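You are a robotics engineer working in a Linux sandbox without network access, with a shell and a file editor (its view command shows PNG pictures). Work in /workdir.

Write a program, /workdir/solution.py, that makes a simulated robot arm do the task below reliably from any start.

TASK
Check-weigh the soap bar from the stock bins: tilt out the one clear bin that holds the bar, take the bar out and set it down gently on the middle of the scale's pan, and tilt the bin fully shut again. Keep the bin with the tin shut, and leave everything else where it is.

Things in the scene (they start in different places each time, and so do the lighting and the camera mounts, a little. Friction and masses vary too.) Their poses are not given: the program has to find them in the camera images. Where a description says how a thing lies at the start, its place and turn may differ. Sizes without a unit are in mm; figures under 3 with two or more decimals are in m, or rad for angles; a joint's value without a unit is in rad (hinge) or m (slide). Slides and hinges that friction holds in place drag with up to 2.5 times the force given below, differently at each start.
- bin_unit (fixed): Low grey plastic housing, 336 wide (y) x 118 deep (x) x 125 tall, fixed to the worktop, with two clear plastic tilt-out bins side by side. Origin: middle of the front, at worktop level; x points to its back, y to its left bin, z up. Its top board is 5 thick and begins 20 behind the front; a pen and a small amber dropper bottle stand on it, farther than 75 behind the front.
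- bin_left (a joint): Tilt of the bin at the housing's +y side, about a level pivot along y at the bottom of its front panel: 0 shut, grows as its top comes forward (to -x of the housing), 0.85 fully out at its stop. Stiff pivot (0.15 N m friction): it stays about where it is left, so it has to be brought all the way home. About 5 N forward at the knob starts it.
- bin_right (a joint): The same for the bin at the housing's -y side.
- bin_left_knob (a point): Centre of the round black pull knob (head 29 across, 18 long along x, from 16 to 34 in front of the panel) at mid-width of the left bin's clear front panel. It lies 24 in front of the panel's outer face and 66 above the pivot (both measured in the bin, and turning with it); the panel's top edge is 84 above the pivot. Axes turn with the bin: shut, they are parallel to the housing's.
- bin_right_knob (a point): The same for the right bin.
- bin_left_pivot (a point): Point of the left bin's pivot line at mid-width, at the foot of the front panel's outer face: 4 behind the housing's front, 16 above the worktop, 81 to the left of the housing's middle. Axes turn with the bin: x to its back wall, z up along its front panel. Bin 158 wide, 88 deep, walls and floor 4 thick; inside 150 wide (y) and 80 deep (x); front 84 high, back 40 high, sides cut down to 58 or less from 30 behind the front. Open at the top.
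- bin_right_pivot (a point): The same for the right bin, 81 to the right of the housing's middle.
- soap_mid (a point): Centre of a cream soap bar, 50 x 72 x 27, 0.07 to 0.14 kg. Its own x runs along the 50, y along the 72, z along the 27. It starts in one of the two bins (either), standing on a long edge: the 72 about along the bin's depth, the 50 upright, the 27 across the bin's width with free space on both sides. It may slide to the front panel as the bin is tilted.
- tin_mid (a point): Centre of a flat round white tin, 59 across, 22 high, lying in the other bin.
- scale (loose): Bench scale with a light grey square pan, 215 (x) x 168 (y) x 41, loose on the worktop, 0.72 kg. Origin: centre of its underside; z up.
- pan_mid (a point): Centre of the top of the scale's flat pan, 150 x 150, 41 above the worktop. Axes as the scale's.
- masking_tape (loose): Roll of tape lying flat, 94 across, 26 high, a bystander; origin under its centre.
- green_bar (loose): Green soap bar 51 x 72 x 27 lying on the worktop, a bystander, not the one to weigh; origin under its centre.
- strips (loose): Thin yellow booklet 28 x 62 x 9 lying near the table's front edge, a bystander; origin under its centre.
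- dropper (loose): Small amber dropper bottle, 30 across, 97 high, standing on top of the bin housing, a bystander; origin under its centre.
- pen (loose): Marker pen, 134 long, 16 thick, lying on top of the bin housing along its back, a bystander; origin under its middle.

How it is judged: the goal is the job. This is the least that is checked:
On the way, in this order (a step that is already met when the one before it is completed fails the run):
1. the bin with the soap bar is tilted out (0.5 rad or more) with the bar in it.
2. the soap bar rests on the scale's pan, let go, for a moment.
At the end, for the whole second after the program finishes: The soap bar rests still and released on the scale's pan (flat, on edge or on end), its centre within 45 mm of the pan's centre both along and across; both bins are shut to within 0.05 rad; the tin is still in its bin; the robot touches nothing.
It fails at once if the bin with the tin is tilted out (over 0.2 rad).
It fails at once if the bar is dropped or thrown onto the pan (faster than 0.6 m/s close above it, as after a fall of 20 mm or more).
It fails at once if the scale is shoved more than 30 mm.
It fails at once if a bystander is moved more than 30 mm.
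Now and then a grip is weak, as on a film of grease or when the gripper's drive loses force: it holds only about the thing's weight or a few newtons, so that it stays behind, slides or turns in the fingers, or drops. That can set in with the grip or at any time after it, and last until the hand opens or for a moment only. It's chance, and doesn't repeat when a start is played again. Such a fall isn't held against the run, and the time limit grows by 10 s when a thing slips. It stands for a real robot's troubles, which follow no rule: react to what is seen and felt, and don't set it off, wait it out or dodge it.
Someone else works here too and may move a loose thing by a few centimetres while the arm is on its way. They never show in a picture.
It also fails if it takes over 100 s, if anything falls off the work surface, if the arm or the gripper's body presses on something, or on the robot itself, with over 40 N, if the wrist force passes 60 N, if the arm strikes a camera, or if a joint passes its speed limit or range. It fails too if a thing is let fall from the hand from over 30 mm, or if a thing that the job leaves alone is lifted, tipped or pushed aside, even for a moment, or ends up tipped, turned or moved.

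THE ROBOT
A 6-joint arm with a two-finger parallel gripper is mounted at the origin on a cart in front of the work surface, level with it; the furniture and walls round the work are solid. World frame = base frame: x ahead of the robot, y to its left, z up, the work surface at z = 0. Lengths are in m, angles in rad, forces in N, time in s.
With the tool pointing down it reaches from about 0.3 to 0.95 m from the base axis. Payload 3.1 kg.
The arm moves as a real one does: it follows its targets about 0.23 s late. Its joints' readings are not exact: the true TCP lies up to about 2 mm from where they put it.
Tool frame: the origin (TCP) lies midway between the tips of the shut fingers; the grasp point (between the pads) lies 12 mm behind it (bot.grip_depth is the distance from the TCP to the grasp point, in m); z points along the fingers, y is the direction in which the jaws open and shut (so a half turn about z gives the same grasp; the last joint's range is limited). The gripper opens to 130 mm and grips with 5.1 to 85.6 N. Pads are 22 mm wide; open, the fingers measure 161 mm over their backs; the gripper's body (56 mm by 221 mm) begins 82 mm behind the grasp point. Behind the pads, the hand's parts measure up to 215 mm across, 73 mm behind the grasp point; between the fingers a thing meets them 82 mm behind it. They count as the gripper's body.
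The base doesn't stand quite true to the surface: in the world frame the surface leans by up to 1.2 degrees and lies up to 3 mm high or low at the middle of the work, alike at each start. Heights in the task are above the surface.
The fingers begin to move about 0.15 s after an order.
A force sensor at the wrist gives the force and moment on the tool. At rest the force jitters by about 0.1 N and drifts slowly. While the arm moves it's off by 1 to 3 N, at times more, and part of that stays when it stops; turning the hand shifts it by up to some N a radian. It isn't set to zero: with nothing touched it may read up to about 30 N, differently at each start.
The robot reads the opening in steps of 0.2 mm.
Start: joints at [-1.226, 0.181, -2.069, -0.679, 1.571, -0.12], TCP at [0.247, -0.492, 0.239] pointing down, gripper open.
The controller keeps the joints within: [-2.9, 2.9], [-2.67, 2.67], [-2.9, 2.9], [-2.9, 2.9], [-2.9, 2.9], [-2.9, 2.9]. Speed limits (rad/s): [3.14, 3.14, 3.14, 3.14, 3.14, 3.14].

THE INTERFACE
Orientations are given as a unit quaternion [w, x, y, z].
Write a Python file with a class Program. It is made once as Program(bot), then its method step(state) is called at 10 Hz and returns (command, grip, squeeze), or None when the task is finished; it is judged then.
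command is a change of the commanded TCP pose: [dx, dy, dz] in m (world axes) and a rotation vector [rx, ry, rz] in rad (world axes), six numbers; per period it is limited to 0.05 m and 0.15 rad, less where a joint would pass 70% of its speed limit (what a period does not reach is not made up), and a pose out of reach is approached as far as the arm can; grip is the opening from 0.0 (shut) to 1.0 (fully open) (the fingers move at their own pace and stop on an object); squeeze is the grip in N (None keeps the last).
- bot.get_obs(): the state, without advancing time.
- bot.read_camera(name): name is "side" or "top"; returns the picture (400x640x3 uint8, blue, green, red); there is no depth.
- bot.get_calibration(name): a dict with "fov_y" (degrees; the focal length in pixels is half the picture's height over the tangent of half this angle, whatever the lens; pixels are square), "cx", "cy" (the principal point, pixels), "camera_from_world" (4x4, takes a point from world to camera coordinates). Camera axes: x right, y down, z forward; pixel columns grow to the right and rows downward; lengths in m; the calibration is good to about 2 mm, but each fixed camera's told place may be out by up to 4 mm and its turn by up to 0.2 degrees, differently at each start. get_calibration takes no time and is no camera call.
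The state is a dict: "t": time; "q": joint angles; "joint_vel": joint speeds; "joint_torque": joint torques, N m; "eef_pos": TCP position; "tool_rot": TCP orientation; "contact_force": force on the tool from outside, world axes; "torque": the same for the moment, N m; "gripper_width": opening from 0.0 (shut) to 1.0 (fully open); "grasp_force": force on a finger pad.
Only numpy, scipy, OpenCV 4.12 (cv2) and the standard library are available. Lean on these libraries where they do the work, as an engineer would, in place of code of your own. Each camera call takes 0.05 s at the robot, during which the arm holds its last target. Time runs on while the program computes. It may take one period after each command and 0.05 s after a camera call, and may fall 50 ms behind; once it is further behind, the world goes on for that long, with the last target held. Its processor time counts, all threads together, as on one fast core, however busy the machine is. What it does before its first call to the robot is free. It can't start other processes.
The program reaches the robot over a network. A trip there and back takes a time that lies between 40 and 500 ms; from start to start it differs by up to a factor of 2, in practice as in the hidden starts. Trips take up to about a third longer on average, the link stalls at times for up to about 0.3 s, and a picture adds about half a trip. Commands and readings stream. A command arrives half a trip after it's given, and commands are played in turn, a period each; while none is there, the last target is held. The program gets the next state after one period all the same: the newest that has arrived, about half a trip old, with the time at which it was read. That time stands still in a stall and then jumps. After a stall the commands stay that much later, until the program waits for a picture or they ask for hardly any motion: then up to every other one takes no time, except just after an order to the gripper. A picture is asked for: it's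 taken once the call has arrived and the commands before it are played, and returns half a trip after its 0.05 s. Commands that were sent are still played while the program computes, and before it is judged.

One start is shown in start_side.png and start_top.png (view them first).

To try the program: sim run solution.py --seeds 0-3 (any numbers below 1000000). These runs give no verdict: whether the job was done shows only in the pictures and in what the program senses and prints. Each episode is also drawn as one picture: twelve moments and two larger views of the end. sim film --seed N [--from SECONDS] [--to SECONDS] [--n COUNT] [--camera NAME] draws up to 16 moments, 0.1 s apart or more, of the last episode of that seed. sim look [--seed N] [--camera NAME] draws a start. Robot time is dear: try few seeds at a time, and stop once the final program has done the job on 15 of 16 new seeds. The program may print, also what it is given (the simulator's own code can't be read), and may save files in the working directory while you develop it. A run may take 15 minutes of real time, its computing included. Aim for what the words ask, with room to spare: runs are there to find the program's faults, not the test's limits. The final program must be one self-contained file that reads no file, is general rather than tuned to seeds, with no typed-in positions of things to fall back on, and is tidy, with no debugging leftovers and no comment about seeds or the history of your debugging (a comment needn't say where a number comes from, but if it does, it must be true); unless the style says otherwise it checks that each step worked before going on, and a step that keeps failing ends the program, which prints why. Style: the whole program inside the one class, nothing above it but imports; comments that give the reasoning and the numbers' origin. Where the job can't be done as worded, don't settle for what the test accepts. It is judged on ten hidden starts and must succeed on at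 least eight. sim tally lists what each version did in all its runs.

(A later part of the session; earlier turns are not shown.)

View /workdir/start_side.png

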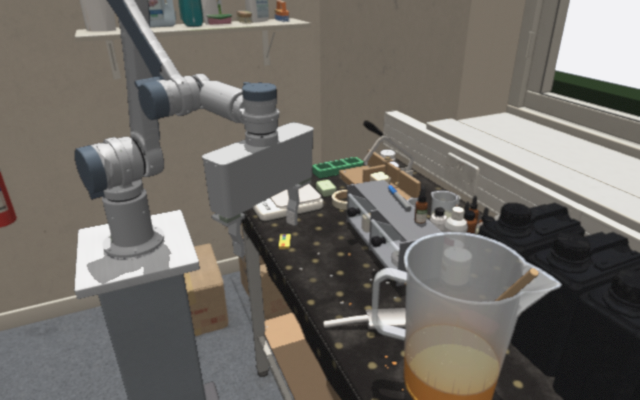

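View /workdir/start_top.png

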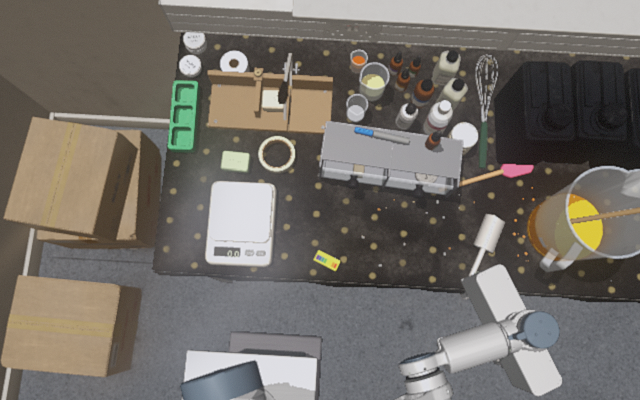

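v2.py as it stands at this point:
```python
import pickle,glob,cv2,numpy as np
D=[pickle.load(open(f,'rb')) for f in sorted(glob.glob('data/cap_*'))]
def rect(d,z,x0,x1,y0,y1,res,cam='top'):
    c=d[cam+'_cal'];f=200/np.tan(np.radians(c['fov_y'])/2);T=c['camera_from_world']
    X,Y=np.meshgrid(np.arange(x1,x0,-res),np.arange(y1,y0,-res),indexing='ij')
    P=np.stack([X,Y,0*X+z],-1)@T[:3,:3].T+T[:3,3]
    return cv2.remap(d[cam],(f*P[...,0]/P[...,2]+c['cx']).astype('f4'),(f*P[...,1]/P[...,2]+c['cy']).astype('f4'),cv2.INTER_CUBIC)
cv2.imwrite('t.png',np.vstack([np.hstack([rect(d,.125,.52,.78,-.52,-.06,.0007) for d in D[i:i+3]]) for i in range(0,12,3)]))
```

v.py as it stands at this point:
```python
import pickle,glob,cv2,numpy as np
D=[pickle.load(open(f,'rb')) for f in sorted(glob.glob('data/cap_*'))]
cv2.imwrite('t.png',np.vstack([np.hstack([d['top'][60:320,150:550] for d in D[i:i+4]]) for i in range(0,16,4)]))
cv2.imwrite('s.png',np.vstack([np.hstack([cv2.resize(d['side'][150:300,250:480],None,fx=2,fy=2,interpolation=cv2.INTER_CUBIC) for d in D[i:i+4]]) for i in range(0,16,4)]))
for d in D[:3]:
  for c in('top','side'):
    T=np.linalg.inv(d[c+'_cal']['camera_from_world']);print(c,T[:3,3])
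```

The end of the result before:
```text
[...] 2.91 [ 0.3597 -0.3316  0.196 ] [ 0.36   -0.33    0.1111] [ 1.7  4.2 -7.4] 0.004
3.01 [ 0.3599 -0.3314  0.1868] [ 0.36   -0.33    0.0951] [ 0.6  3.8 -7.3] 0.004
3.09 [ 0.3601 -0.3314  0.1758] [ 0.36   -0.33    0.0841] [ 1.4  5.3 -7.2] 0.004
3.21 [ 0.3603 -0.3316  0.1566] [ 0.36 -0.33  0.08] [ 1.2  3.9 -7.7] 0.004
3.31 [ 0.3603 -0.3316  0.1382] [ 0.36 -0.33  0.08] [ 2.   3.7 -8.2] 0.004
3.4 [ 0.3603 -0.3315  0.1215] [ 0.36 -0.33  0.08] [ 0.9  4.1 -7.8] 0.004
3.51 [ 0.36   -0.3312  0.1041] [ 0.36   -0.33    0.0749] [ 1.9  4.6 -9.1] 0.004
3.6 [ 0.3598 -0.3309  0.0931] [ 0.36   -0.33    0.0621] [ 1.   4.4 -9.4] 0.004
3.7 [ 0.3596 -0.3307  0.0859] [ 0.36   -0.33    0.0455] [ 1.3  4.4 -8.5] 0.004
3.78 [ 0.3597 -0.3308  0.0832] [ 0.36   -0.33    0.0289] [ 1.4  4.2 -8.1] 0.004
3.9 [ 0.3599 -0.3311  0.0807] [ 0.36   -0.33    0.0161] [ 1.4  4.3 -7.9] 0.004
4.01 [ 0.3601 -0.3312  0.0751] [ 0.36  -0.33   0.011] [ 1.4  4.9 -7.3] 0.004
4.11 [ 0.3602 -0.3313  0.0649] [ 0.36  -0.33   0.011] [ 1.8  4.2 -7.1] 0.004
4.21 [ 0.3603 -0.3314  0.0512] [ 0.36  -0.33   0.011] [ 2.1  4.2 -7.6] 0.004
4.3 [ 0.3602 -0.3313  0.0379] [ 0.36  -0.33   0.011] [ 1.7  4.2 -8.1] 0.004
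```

```bash
cd /workdir; cat > v3.py <<'E'
from v2 import *
cv2.imwrite('t.png',np.vstack([np.hstack([rect(d,.044,.28,.62,-.12,.28,.0008) for d in D[i:i+4]]) for i in range(0,12,4)]))
cv2.imwrite('s.png',np.vstack([np.hstack([cv2.resize(d['side'][165:285,335:455],None,fx=5,fy=5,interpolation=cv2.INTER_CUBIC) for d in D[i:i+3]]) for i in (0,6)]))
E
python3 v3.py
```

View /workdir/t.png

View /workdir/s.png

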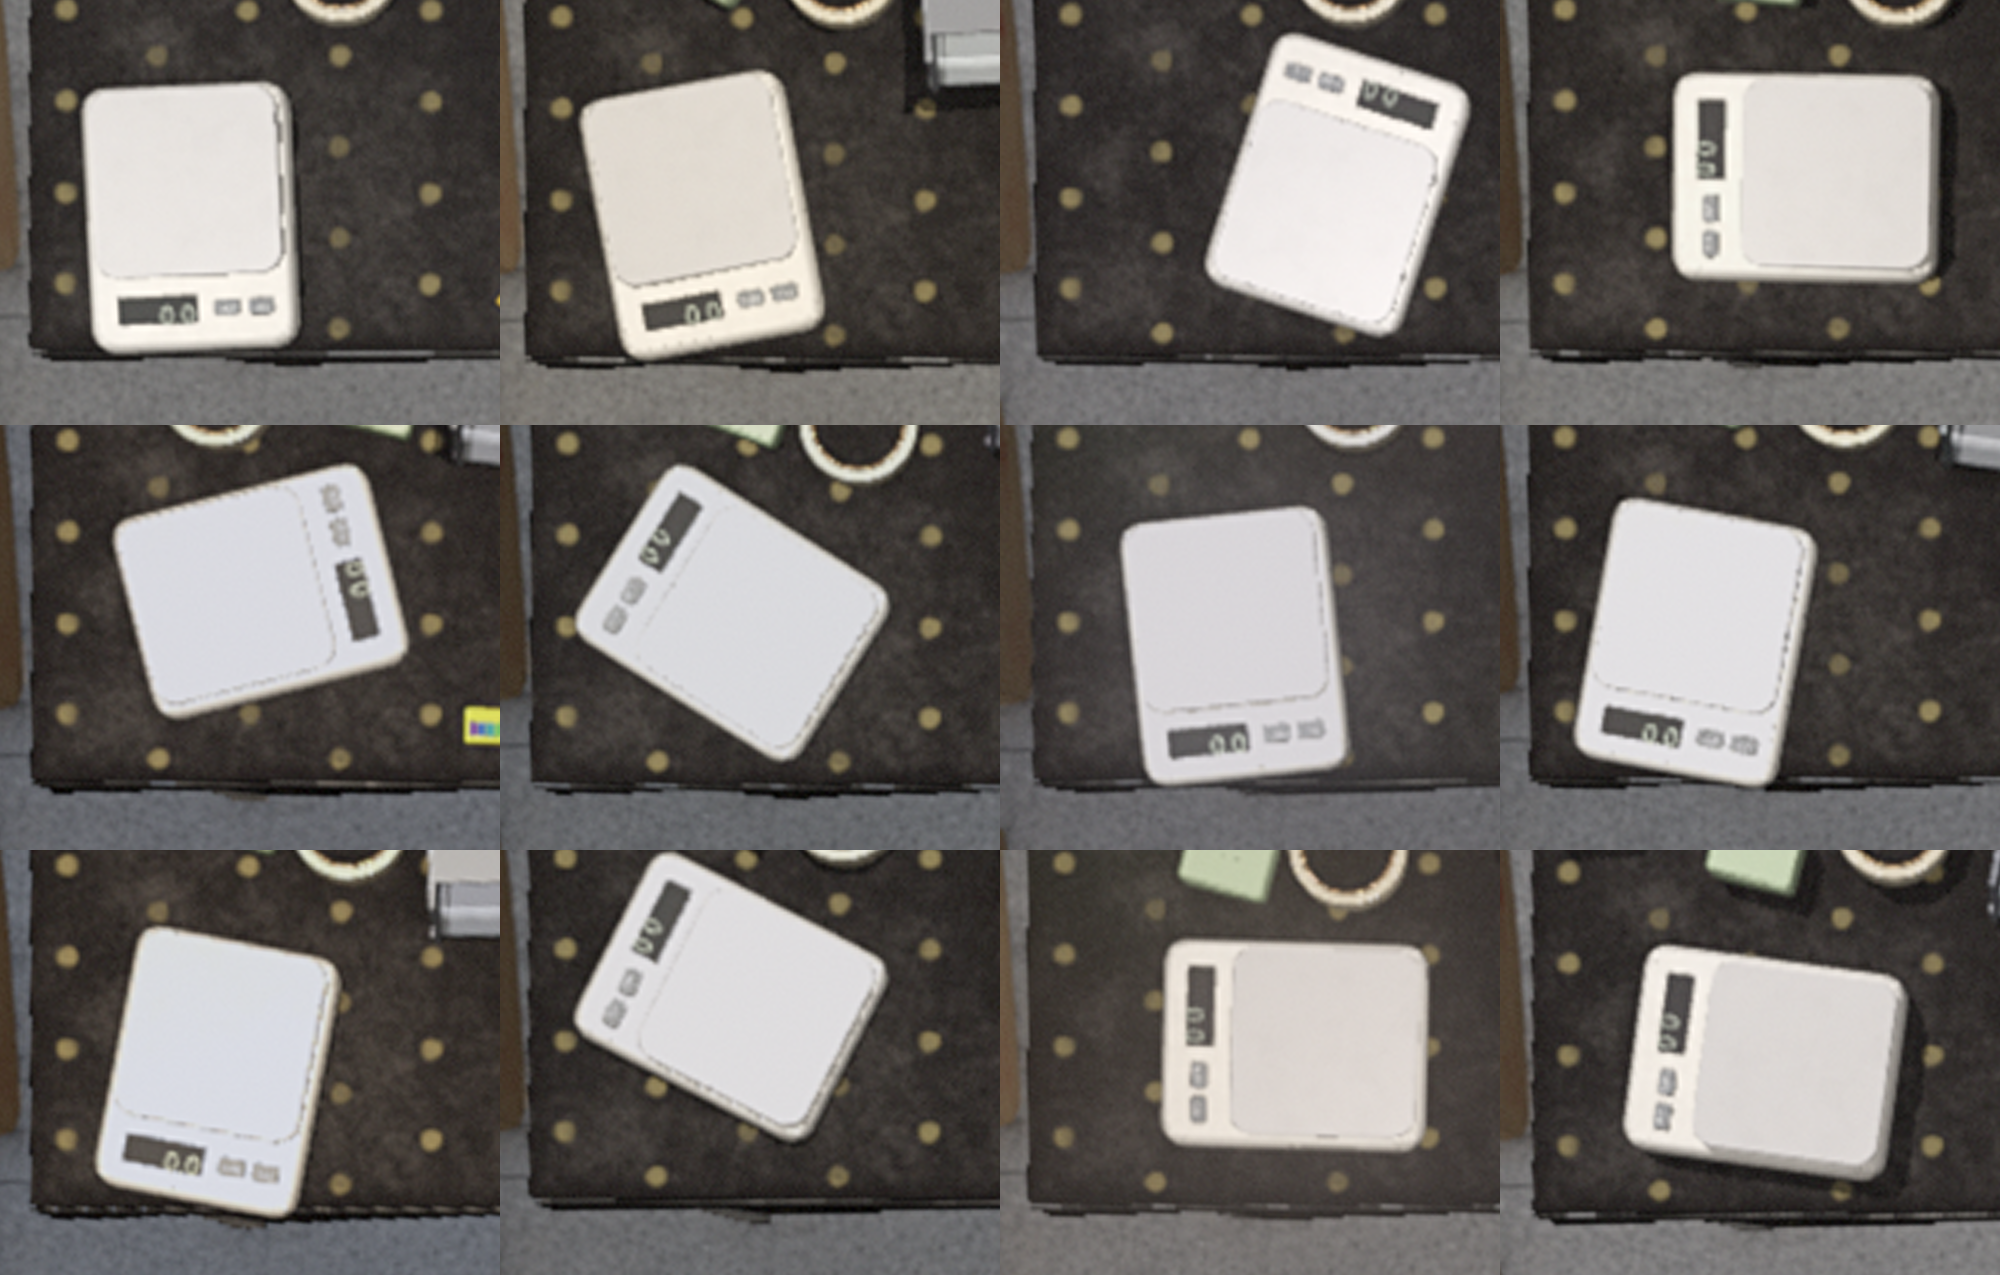

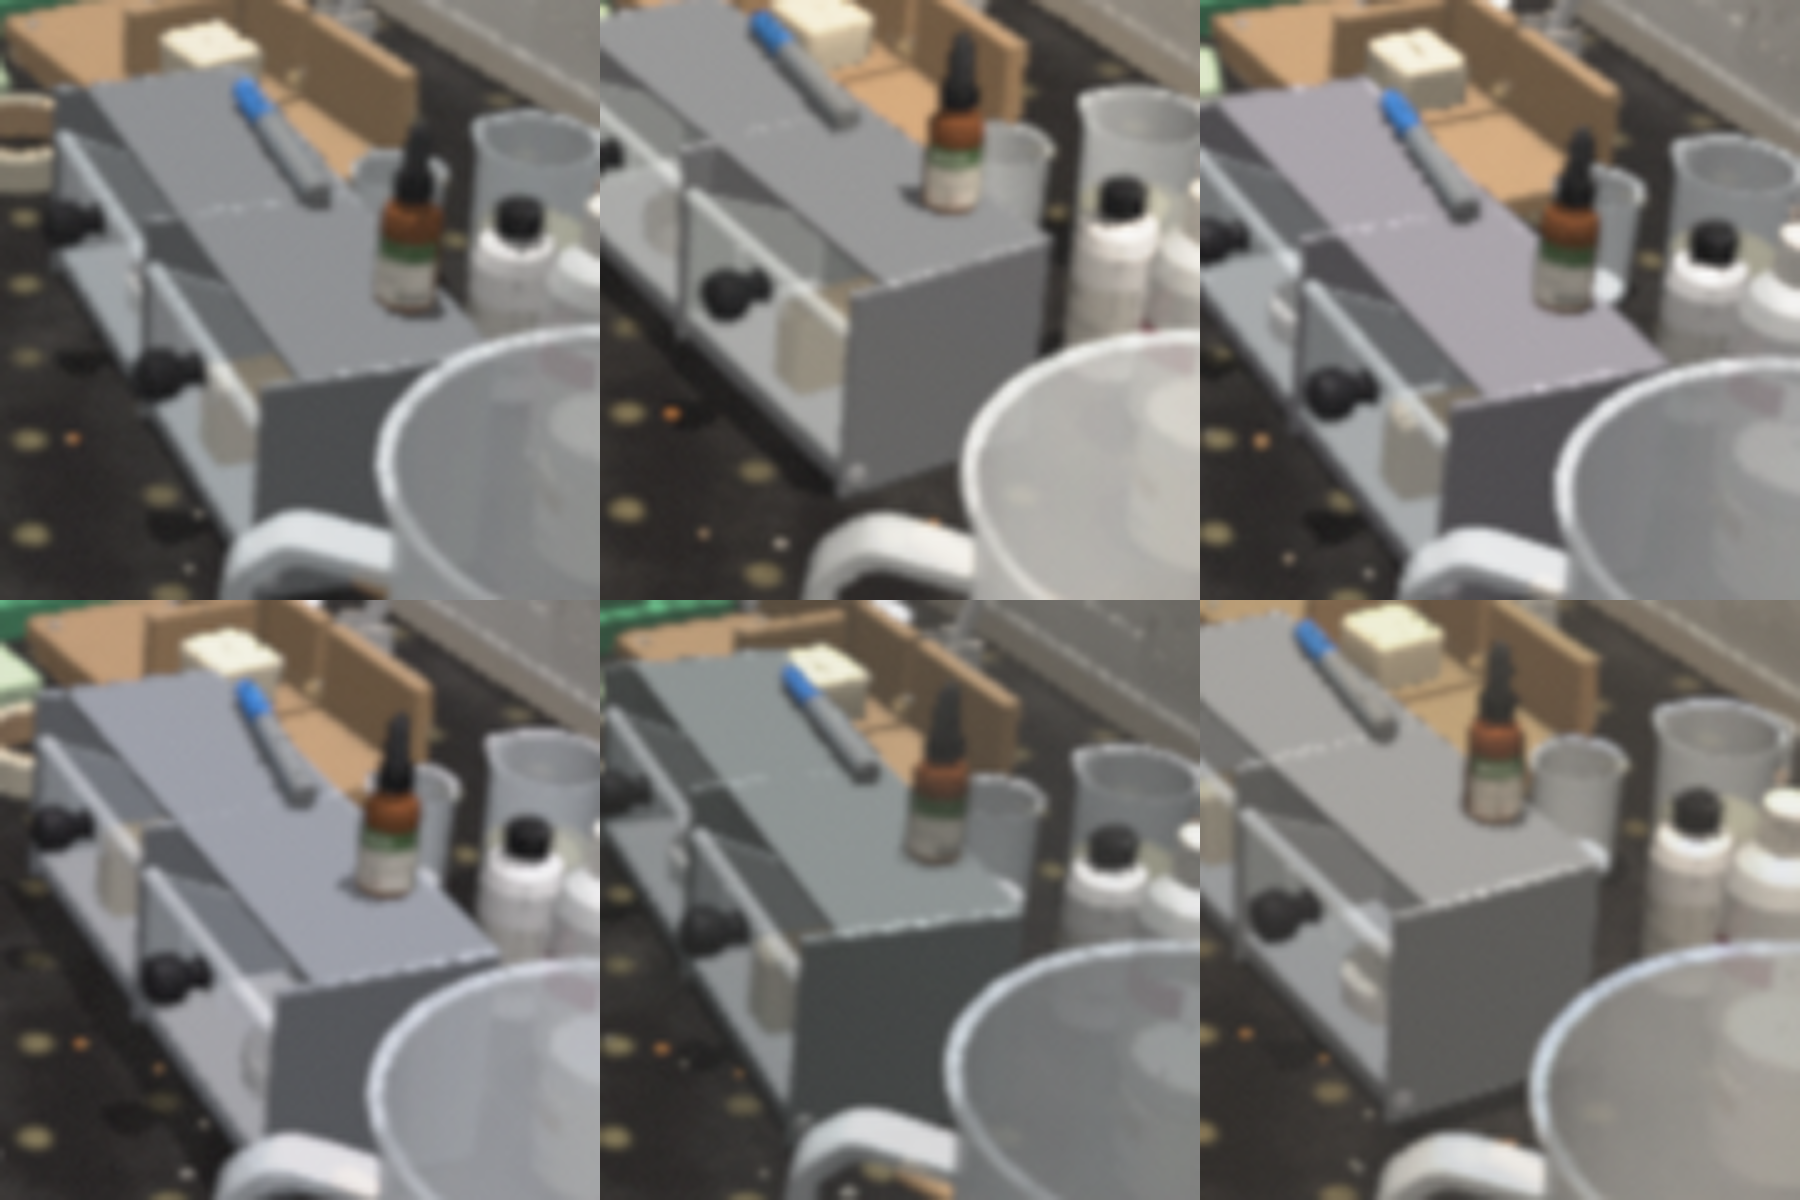

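```bash
cd /workdir; cat > ik.py <<'E'
import numpy as np
from scipy.spatial.transform import Rotation as R
from scipy.optimize import least_squares
def fk(q):
    r=R.from_euler('z',q[0]); x=np.array([0,0,.2408]);pts=[]
    r=r*R.from_euler('y',q[1]); x=x+r.apply([0,0,.4694]);pts.append(x)
    r=r*R.from_euler('y',-q[2]); x=x+r.apply([0,.0659,.3491]);pts.append(x)
    r=r*R.from_euler('y',q[3]); x=x+r.apply([0,0,.19]);pts.append(x)
    r=r*R.from_euler('z',q[4]+np.pi); x=x+r.apply([0,.2446,0])
    r=r*R.from_euler('y',q[5]-np.pi/2)*R.from_euler('x',-np.pi/2)
    return x,r,pts
def ik(p,r):
    def res(q):
        x,rr,_=fk(q);return np.r_[x-p,.2*(rr*r.inv()).as_rotvec()]
    s=least_squares(res,[-.7,.7,-2.3,-1.8,1.9,-.6]);return s.x,s.cost,fk(s.x)[2]
if __name__=='__main__':
  dn=R.from_quat([1,0,0,0])
  for ox,oy,yaw in [(.53,-.23,.05),(.53,-.28,-.2),(.53,-.23,-.1),(.57,-.3,0)]:
    H=R.from_euler('z',yaw)
    for side in (1,-1):
     for name,x,z in(('knob',-.061,.042),('barout',-.07,.135)):
      for t in (.5,.6,.7,.85):
        r=H*R.from_euler('y',-t)*dn
        q,c,pts=ik(np.array([ox,oy,0])+H.apply([x,.081*side,z])+r.apply([0,0,.0115]),r)
        print(ox,oy,yaw,side,name,t,q.round(2),'%.0e'%c,pts[1].round(2),pts[2].round(2))
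E
python3 ik.py
```

```text
0.53 -0.23 0.05 1 knob 0.5 [-0.59  1.12 -2.69 -2.65  1.86 -0.58] 9e-26 [ 0.21 -0.06  0.17] [ 0.35 -0.16  0.25]
0.53 -0.23 0.05 1 knob 0.6 [-0.62  1.25 -2.69 -2.86  1.93 -0.58] 3e-21 [ 0.2  -0.06  0.14] [ 0.33 -0.16  0.23]
0.53 -0.23 0.05 1 knob 0.7 [-0.66  1.37 -2.67 -3.04  2.   -0.58] 2e-17 [ 0.19 -0.06  0.12] [ 0.32 -0.16  0.22]
0.53 -0.23 0.05 1 knob 0.85 [-0.71  1.51 -2.61 -3.24  2.11 -0.56] 5e-25 [ 0.18 -0.07  0.07] [ 0.29 -0.16  0.2 ]
0.53 -0.23 0.05 1 barout 0.5 [-0.61  0.71 -2.74 -2.29  1.87 -0.59] 3e-20 [ 0.2  -0.06  0.26] [ 0.34 -0.16  0.34]
0.53 -0.23 0.05 1 barout 0.6 [-0.64  0.87 -2.78 -2.57  1.94 -0.6 ] 3e-16 [ 0.19 -0.06  0.24] [ 0.32 -0.16  0.33]
0.53 -0.23 0.05 1 barout 0.7 [-0.67  1.04 -2.81 -2.84  2.01 -0.59] 2e-24 [ 0.18 -0.06  0.21] [ 0.31 -0.16  0.31]
0.53 -0.23 0.05 1 barout 0.85 [-0.73  1.27 -2.79 -3.18  2.12 -0.57] 7e-18 [ 0.17 -0.06  0.17] [ 0.28 -0.16  0.29]
0.53 -0.23 0.05 -1 knob 0.5 [-0.86  0.91 -2.44 -2.11  1.96 -0.85] 1e-25 [ 0.24 -0.18  0.19] [ 0.36 -0.32  0.25]
0.53 -0.23 0.05 -1 knob 0.6 [-0.89  1.   -2.46 -2.26  2.05 -0.85] 1e-22 [ 0.23 -0.18  0.16] [ 0.34 -0.32  0.23]
0.53 -0.23 0.05 -1 knob 0.7 [-0.93  1.08 -2.46 -2.41  2.13 -0.85] 3e-20 [ 0.22 -0.18  0.14] [ 0.32 -0.32  0.22]
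0.53 -0.23 0.05 -1 knob 0.85 [-0.98  1.21 -2.43 -2.61  2.27 -0.83] 7e-18 [ 0.21 -0.19  0.1 ] [ 0.3  -0.32  0.2 ]
0.53 -0.23 0.05 -1 barout 0.5 [-0.88  0.6  -2.47 -1.81  1.96 -0.86] 2e-28 [ 0.24 -0.18  0.28] [ 0.35 -0.32  0.34]
0.53 -0.23 0.05 -1 barout 0.6 [-0.91  0.68 -2.5  -1.98  2.05 -0.87] 3e-27 [ 0.22 -0.18  0.26] [ 0.33 -0.32  0.33]
0.53 -0.23 0.05 -1 barout 0.7 [-0.94  0.77 -2.53 -2.15  2.14 -0.87] 4e-23 [ 0.21 -0.18  0.23] [ 0.31 -0.32  0.31]
0.53 -0.23 0.05 -1 barout 0.85 [-0.99  0.92 -2.54 -2.41  2.28 -0.85] 7e-19 [ 0.2  -0.19  0.19] [ 0.29 -0.32  0.29]
0.53 -0.28 -0.2 1 knob 0.5 [-0.58  1.08 -2.59 -2.57  1.75 -0.33] 2e-16 [ 0.23 -0.07  0.16] [ 0.38 -0.17  0.25]
0.53 -0.28 -0.2 1 knob 0.6 [-0.6   1.2  -2.59 -2.78  1.79 -0.33] 4e-26 [ 0.22 -0.07  0.13] [ 0.36 -0.16  0.23]
0.53 -0.28 -0.2 1 knob 0.7 [-0.61  1.31 -2.57 -2.97  1.83 -0.32] 2e-22 [ 0.22 -0.07  0.1 ] [ 0.34 -0.16  0.22]
0.53 -0.28 -0.2 1 knob 0.85 [-0.64  1.45 -2.51 -3.19  1.9  -0.3 ] 2e-19 [ 0.21 -0.07  0.06] [ 0.31 -0.15  0.2 ]
0.53 -0.28 -0.2 1 barout 0.5 [-0.58  0.72 -2.66 -2.28  1.75 -0.34] 3e-22 [ 0.23 -0.07  0.25] [ 0.37 -0.16  0.34]
0.53 -0.28 -0.2 1 barout 0.6 [-0.6   0.86 -2.69 -2.54  1.79 -0.34] 5e-18 [ 0.22 -0.07  0.23] [ 0.35 -0.16  0.33]
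0.53 -0.28 -0.2 1 barout 0.7 [-0.62  1.01 -2.7  -2.79  1.84 -0.33] 5e-27 [ 0.21 -0.07  0.2 ] [ 0.33 -0.16  0.31]
0.53 -0.28 -0.2 1 barout 0.85 [-0.66  1.2  -2.68 -3.11  1.91 -0.31] 2e-19 [ 0.2  -0.07  0.15] [ 0.31 -0.15  0.29]
0.53 -0.28 -0.2 -1 knob 0.5 [-0.9   0.96 -2.44 -2.23  1.88 -0.63] 4e-23 [ 0.24 -0.19  0.17] [ 0.34 -0.33  0.25]
0.53 -0.28 -0.2 -1 knob 0.6 [-0.92  1.05 -2.45 -2.41  1.95 -0.63] 1e-20 [ 0.22 -0.19  0.15] [ 0.33 -0.32  0.23]
0.53 -0.28 -0.2 -1 knob 0.7 [-0.95  1.15 -2.45 -2.58  2.03 -0.62] 2e-18 [ 0.21 -0.19  0.12] [ 0.31 -0.32  0.22]
0.53 -0.28 -0.2 -1 knob 0.85 [-0.99  1.28 -2.41 -2.79  2.14 -0.59] 9e-17 [ 0.2  -0.19  0.08] [ 0.28 -0.31  0.2 ]
0.53 -0.28 -0.2 -1 barout 0.5 [-0.91  0.65 -2.49 -1.95  1.89 -0.64] 2e-28 [ 0.23 -0.18  0.27] [ 0.34 -0.32  0.34]
0.53 -0.28 -0.2 -1 barout 0.6 [-0.94  0.74 -2.52 -2.16  1.96 -0.64] 9e-25 [ 0.22 -0.18  0.24] [ 0.32 -0.32  0.33]
0.53 -0.28 -0.2 -1 barout 0.7 [-0.97  0.84 -2.54 -2.36  2.03 -0.63] 7e-21 [ 0.21 -0.18  0.21] [ 0.3  -0.32  0.31]
0.53 -0.28 -0.2 -1 barout 0.85 [-1.01  1.   -2.54 -2.64  2.15 -0.6 ] 2e-16 [ 0.19 -0.18  0.17] [ 0.27 -0.31  0.29]
0.53 -0.23 -0.1 1 knob 0.5 [-0.52  1.13 -2.66 -2.69  1.77 -0.37] 4e-25 [ 0.22 -0.05  0.16] [ 0.37 -0.13  0.25]
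0.53 -0.23 -0.1 1 knob 0.6 [-0.54  1.26 -2.66 -2.9   1.81 -0.37] 7e-21 [ 0.21 -0.05  0.13] [ 0.35 -0.13  0.23]
0.53 -0.23 -0.1 1 knob 0.7 [-0.56  1.38 -2.63 -3.08  1.86 -0.36] 2e-17 [ 0.2  -0.05  0.11] [ 0.33 -0.13  0.22]
0.53 -0.23 -0.1 1 knob 0.85 [-0.6   1.51 -2.57 -3.29  1.94 -0.34] 1e-26 [ 0.19 -0.05  0.06] [ 0.3  -0.13  0.2 ]
0.53 -0.23 -0.1 1 barout 0.5 [-0.53  0.75 -2.73 -2.37  1.77 -0.38] 1e-18 [ 0.21 -0.05  0.25] [ 0.36 -0.13  0.34]
0.53 -0.23 -0.1 1 barout 0.6 [-0.55  0.91 -2.76 -2.66  1.82 -0.38] 2e-28 [ 0.2  -0.04  0.23] [ 0.34 -0.13  0.33]
0.53 -0.23 -0.1 1 barout 0.7 [-0.57  1.08 -2.78 -2.93  1.87 -0.37] 3e-22 [ 0.19 -0.05  0.2 ] [ 0.32 -0.13  0.31]
0.53 -0.23 -0.1 1 barout 0.85 [-0.61  1.28 -2.75 -3.25  1.95 -0.35] 3e-27 [ 0.18 -0.05  0.15] [ 0.29 -0.12  0.29]
0.53 -0.23 -0.1 -1 knob 0.5 [-0.84  0.97 -2.5  -2.28  1.9  -0.68] 2e-21 [ 0.23 -0.16  0.18] [ 0.35 -0.29  0.25]
0.53 -0.23 -0.1 -1 knob 0.6 [-0.87  1.07 -2.51 -2.46  1.98 -0.68] 7e-19 [ 0.22 -0.16  0.15] [ 0.33 -0.29  0.23]
0.53 -0.23 -0.1 -1 knob 0.7 [-0.9   1.16 -2.5  -2.62  2.05 -0.67] 1e-16 [ 0.21 -0.16  0.12] [ 0.31 -0.29  0.22]
0.53 -0.23 -0.1 -1 knob 0.85 [-0.95  1.3  -2.46 -2.84  2.17 -0.64] 4e-27 [ 0.2  -0.16  0.08] [ 0.29 -0.29  0.2 ]
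0.53 -0.23 -0.1 -1 barout 0.5 [-0.86  0.64 -2.54 -1.98  1.91 -0.69] 5e-29 [ 0.23 -0.16  0.27] [ 0.34 -0.29  0.34]
0.53 -0.23 -0.1 -1 barout 0.6 [-0.89  0.73 -2.57 -2.19  1.98 -0.69] 5e-24 [ 0.21 -0.16  0.24] [ 0.32 -0.29  0.33]
0.53 -0.23 -0.1 -1 barout 0.7 [-0.92  0.85 -2.6  -2.39  2.06 -0.69] 5e-20 [ 0.2  -0.16  0.22] [ 0.3  -0.29  0.31]
0.53 -0.23 -0.1 -1 barout 0.85 [-0.97  1.02 -2.6  -2.68  2.18 -0.66] 1e-28 [ 0.19 -0.16  0.18] [ 0.28 -0.29  0.29]
0.57 -0.3 0 1 knob 0.5 [-0.65  0.99 -2.5  -2.32  1.87 -0.59] 2e-21 [ 0.26 -0.11  0.17] [ 0.4  -0.22  0.25]
0.57 -0.3 0 1 knob 0.6 [-0.68  1.09 -2.5  -2.51  1.93 -0.59] 1e-18 [ 0.25 -0.11  0.15] [ 0.38 -0.22  0.23]
0.57 -0.3 0 1 knob 0.7 [-0.71  1.19 -2.5  -2.68  2.   -0.58] 2e-16 [ 0.24 -0.12  0.12] [ 0.36 -0.22  0.22]
0.57 -0.3 0 1 knob 0.85 [-0.75  1.33 -2.45 -2.9   2.11 -0.55] 1e-26 [ 0.23 -0.12  0.07] [ 0.33 -0.22  0.2 ]
0.57 -0.3 0 1 barout 0.5 [-0.66  0.66 -2.54 -2.03  1.87 -0.6 ] 1e-16 [ 0.25 -0.11  0.26] [ 0.39 -0.22  0.34]
0.57 -0.3 0 1 barout 0.6 [-0.69  0.76 -2.58 -2.25  1.94 -0.6 ] 6e-25 [ 0.24 -0.11  0.24] [ 0.37 -0.22  0.33]
0.57 -0.3 0 1 barout 0.7 [-0.72  0.87 -2.6  -2.47  2.01 -0.59] 6e-20 [ 0.23 -0.11  0.21] [ 0.35 -0.22  0.31]
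0.57 -0.3 0 1 barout 0.85 [-0.76  1.05 -2.59 -2.76  2.12 -0.56] 4e-28 [ 0.22 -0.12  0.17] [ 0.32 -0.22  0.29]
0.57 -0.3 0 -1 knob 0.5 [-0.88  0.9  -2.24 -1.9   1.95 -0.82] 9e-27 [ 0.28 -0.24  0.18] [ 0.4  -0.38  0.25]
0.57 -0.3 0 -1 knob 0.6 [-0.91  0.96 -2.26 -2.05  2.03 -0.82] 6e-24 [ 0.27 -0.24  0.16] [ 0.38 -0.38  0.23]
0.57 -0.3 0 -1 knob 0.7 [-0.94  1.03 -2.26 -2.19  2.12 -0.81] 2e-21 [ 0.26 -0.24  0.14] [ 0.36 -0.38  0.22]
0.57 -0.3 0 -1 knob 0.85 [-0.98  1.15 -2.24 -2.39  2.25 -0.78] 6e-18 [ 0.24 -0.25  0.09] [ 0.33 -0.38  0.2 ]
0.57 -0.3 0 -1 barout 0.5 [-0.9   0.64 -2.27 -1.67  1.95 -0.83] 2e-30 [ 0.28 -0.24  0.28] [ 0.39 -0.38  0.34]
0.57 -0.3 0 -1 barout 0.6 [-0.93  0.7  -2.3  -1.82  2.04 -0.83] 1e-27 [ 0.26 -0.24  0.26] [ 0.37 -0.38  0.33]
0.57 -0.3 0 -1 barout 0.7 [-0.96  0.77 -2.33 -1.98  2.12 -0.83] 3e-25 [ 0.25 -0.24  0.23] [ 0.35 -0.38  0.31]
0.57 -0.3 0 -1 barout 0.85 [-1.    0.89 -2.34 -2.21  2.25 -0.8 ] 5e-22 [ 0.24 -0.25  0.19] [ 0.32 -0.38  0.29]
```

```bash
cd /workdir; cat > vis.py <<'E'
import pickle,glob,cv2,numpy as np,time
from scipy.spatial.transform import Rotation as R
from scipy.optimize import least_squares
from scipy import ndimage
D=[pickle.load(open(f,'rb')) for f in sorted(glob.glob('data/cap_*'))]
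def surf(x,y): return .0028+.0098*(x-.45)+.0018*(y+.2)
def proj(c,P):
    f=200/np.tan(np.radians(c['fov_y'])/2);T=c['camera_from_world']
    P=P@T[:3,:3].T+T[:3,3]; return P[...,:2]/P[...,2:]*f+[c['cx'],c['cy']]
def samp(im,c,P):
    uv=proj(c,P).astype('f4'); return cv2.remap(im,uv[...,0],uv[...,1],cv2.INTER_LINEAR)
def W(pose,P):
    P=R.from_euler('z',pose[2]).apply(np.reshape(P,(-1,3))).reshape(np.shape(P))+[pose[0],pose[1],0]
    P[...,2]+=surf(P[...,0],P[...,1]);return P
def grid(xs,ys,z):
    X,Y=np.meshgrid(xs,ys,indexing='ij');return np.stack([X,Y,0*X+z],-1)
def coarse(im,c):
    res=.004;xs=np.arange(.3,.95,res);ys=np.arange(-.7,.5,res)
    v=samp(im,c,W([0,0,0],grid(xs,ys,.125)))
    hi,lo=v.max(-1),v.min(-1)
    m=((hi-lo<.2*hi)&(lo>85)).astype('f4')
    k=grid(np.arange(-50,51)*res,np.arange(-50,51)*res,0);best=(-9,)
    for yaw in np.arange(-.7,.71,.04):
        l=R.from_euler('z',-yaw).apply(k.reshape(-1,3)).reshape(k.shape)
        d=np.maximum(abs(l[...,0])-.068,abs(l[...,1])-.168)
        ins=d<0;ring=(d>0)&(d<.02)
        s=cv2.filter2D(m,-1,(ins/ins.sum()-ring/ring.sum()).astype('f4'))
        i,j=np.unravel_index(s.argmax(),s.shape)
        if s[i,j]>best[0]:best=(s[i,j],xs[i]-.05*np.cos(yaw),ys[j]-.05*np.sin(yaw),yaw)
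    return best
def edgefit(im,c,pose,edges,free=3):
    a,b=np.array(edges).transpose(1,0,2)
    n=np.maximum((np.linalg.norm(b-a,axis=1)/.006).astype(int),3)
    P=np.vstack([np.linspace(p,q,k) for p,q,k in zip(a,b,n)]);Tn=np.repeat(b-a,n,0)*.01
    pose=np.array(pose)
    for reach in (5,3,2):
        uv=proj(c,W(pose,P));t=proj(c,W(pose,P+Tn))-uv;nn=t[:,::-1]*[1,-1]/np.linalg.norm(t,axis=1)[:,None]
        s=np.arange(-reach,reach+.1,.25);q=(uv[:,None]+s[:,None]*nn[:,None]).astype('f4')
        g=lambda o:cv2.remap(im,q[...,0]+(o*nn[:,:1]).astype('f4'),q[...,1]+(o*nn[:,1:]).astype('f4'),cv2.INTER_CUBIC)
        G=np.linalg.norm(g(.75)-g(-.75),axis=-1)
        off=s[G.argmax(1)];ok=G.max(1)>15
        tgt=uv+off[:,None]*nn
        f=lambda x:((proj(c,W(np.r_[x,pose[free:]],P))-tgt)*nn).sum(1)[ok]
        r=least_squares(f,pose[:free],loss='cauchy',f_scale=.5,x_scale=.002);pose[:free]=r.x
    return pose,(abs(r.fun)<.7).sum()/len(P)
z=.125
BACK=([.118,-.16,z],[.118,.16,z]);L=([.025,.168,z],[.113,.168,z]);Rr=([.025,-.168,z],[.113,-.168,z]);FR=([.02,-.16,z],[.02,.16,z])
if __name__=='__main__':
  ims=[];ims2=[]
  for d in D:
    t=time.process_time();top=d['top'].astype('f4');c=d['top_cal'];b=coarse(top,c)
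    p,q=edgefit(top,c,b[1:],[BACK,L,Rr]);side=d['side'].astype('f4')
    p2,q2=edgefit(side,d['side_cal'],p,[BACK,L,Rr,FR])
    print(np.round(b,3),p.round(4),round(q,2),((p2-p)*1000).round(1),round(q2,2),round(time.process_time()-t,2),end=' ')
    ys=np.arange(-.06,.0601,.001)
    for sd in(1,-1):
        v=samp(top,c,W(p,grid(np.arange(.012,.028,.002),ys+sd*.081,.07))).mean(0)
        y=(v[:,1]+v[:,2]-2*v[:,0])/v.sum(1);y-=np.percentile(y,25)
        k=ndimage.uniform_filter1d(y,21);print('%.3f %.3f'%(k.max(),ys[k.argmax()]),end=' | ')
    print()
    ims.append(samp(top,c,W(p,grid(np.arange(.06,-.05,-.0005),np.arange(.19,-.19,-.0005),.07))))
  cv2.imwrite('t.png',np.vstack([np.hstack(ims[i:i+2]) for i in range(0,16,2)]))
E
python3 vis.py
```

View /workdir/t.png

```text
[ 0.81   0.567 -0.293 -0.22 ] [ 0.57   -0.2964 -0.198 ] 0.93 [-8.9 -6.5  6.6] 0.82 0.23 0.024 0.000 | 0.089 0.016 | 
[ 0.849  0.558 -0.229  0.02 ] [ 0.5585 -0.2314  0.0352] 0.94 [  2.6 -14.6   4.5] 0.72 0.45 0.028 -0.015 | 0.096 -0.010 | 
[ 0.858  0.542 -0.301 -0.06 ] [ 0.5431 -0.3025 -0.0537] 0.94 [-3.5 -5.5 -0.6] 0.82 0.48 0.023 -0.012 | 0.093 -0.001 | 
[ 0.843  0.555 -0.291 -0.18 ] [ 0.5541 -0.2931 -0.1759] 0.96 [-3.1  1.6  2.1] 0.79 0.46 0.024 -0.005 | 0.088 0.011 | 
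[ 0.861  0.57  -0.249 -0.14 ] [ 0.5729 -0.2486 -0.1326] 0.91 [-0.1 -1.6  7.9] 0.75 0.45 0.063 0.001 | 0.027 0.015 | 
[ 0.813  0.575 -0.275 -0.18 ] [ 0.575  -0.2742 -0.1821] 0.93 [ 1.2 -9.   2.9] 0.79 0.48 0.026 -0.016 | 0.093 0.006 | 
[ 0.828  0.562 -0.291 -0.1  ] [ 0.5647 -0.2911 -0.1056] 0.88 [ 0.8  0.8 -1.1] 0.79 0.47 0.086 0.004 | 0.018 -0.019 | 
[ 0.871  0.566 -0.241 -0.14 ] [ 0.5687 -0.2406 -0.1416] 0.96 [-7.4 -3.9  3.8] 0.78 0.48 0.020 -0.007 | 0.089 0.003 | 
[ 0.873  0.55  -0.235 -0.02 ] [ 0.5524 -0.234  -0.0039] 0.98 [ -0.9 -10.3   3.1] 0.83 0.47 0.095 0.000 | 0.050 0.002 | 
[ 0.776  0.582 -0.293  0.02 ] [ 0.583  -0.2937 -0.0063] 0.84 [-12.2  -4.5   1.4] 0.72 0.47 0.090 0.010 | 0.018 -0.005 | 
[ 0.757  0.579 -0.299 -0.18 ] [ 0.5814 -0.2999 -0.1681] 0.84 [-1.2  1.8  7.3] 0.63 0.47 0.023 -0.017 | 0.083 0.016 | 
[ 0.861  0.539 -0.275 -0.18 ] [ 0.5386 -0.2767 -0.191 ] 0.93 [7.9 2.8 4.3] 0.81 0.47 0.092 0.011 | 0.026 -0.004 | 
[ 0.847  0.563 -0.279 -0.18 ] [ 0.5648 -0.281  -0.161 ] 0.96 [-6.7 -5.6 10.4] 0.82 0.47 0.076 0.010 | 0.014 -0.006 | 
[ 0.855  0.578 -0.245 -0.14 ] [ 0.5793 -0.2453 -0.1339] 0.9 [-5.1 -4.1  0.8] 0.87 0.47 0.016 0.001 | 0.082 0.017 | 
[ 0.777  0.57  -0.281  0.02 ] [ 0.5744 -0.2833  0.0127] 0.88 [ -4.  -12.7   7.6] 0.75 0.47 0.084 0.004 | 0.024 -0.004 | 
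[ 0.86   0.567 -0.247 -0.18 ] [ 0.5687 -0.2457 -0.1874] 0.91 [ -4.5 -10.6   0.1] 0.75 0.48 0.072 -0.009 | 0.020 0.002 | 
[ WARN:0@4.108] global loadsave.cpp:1063 imwrite_ Unsupported depth image for selected encoder is fallbacked to CV_8U.
```

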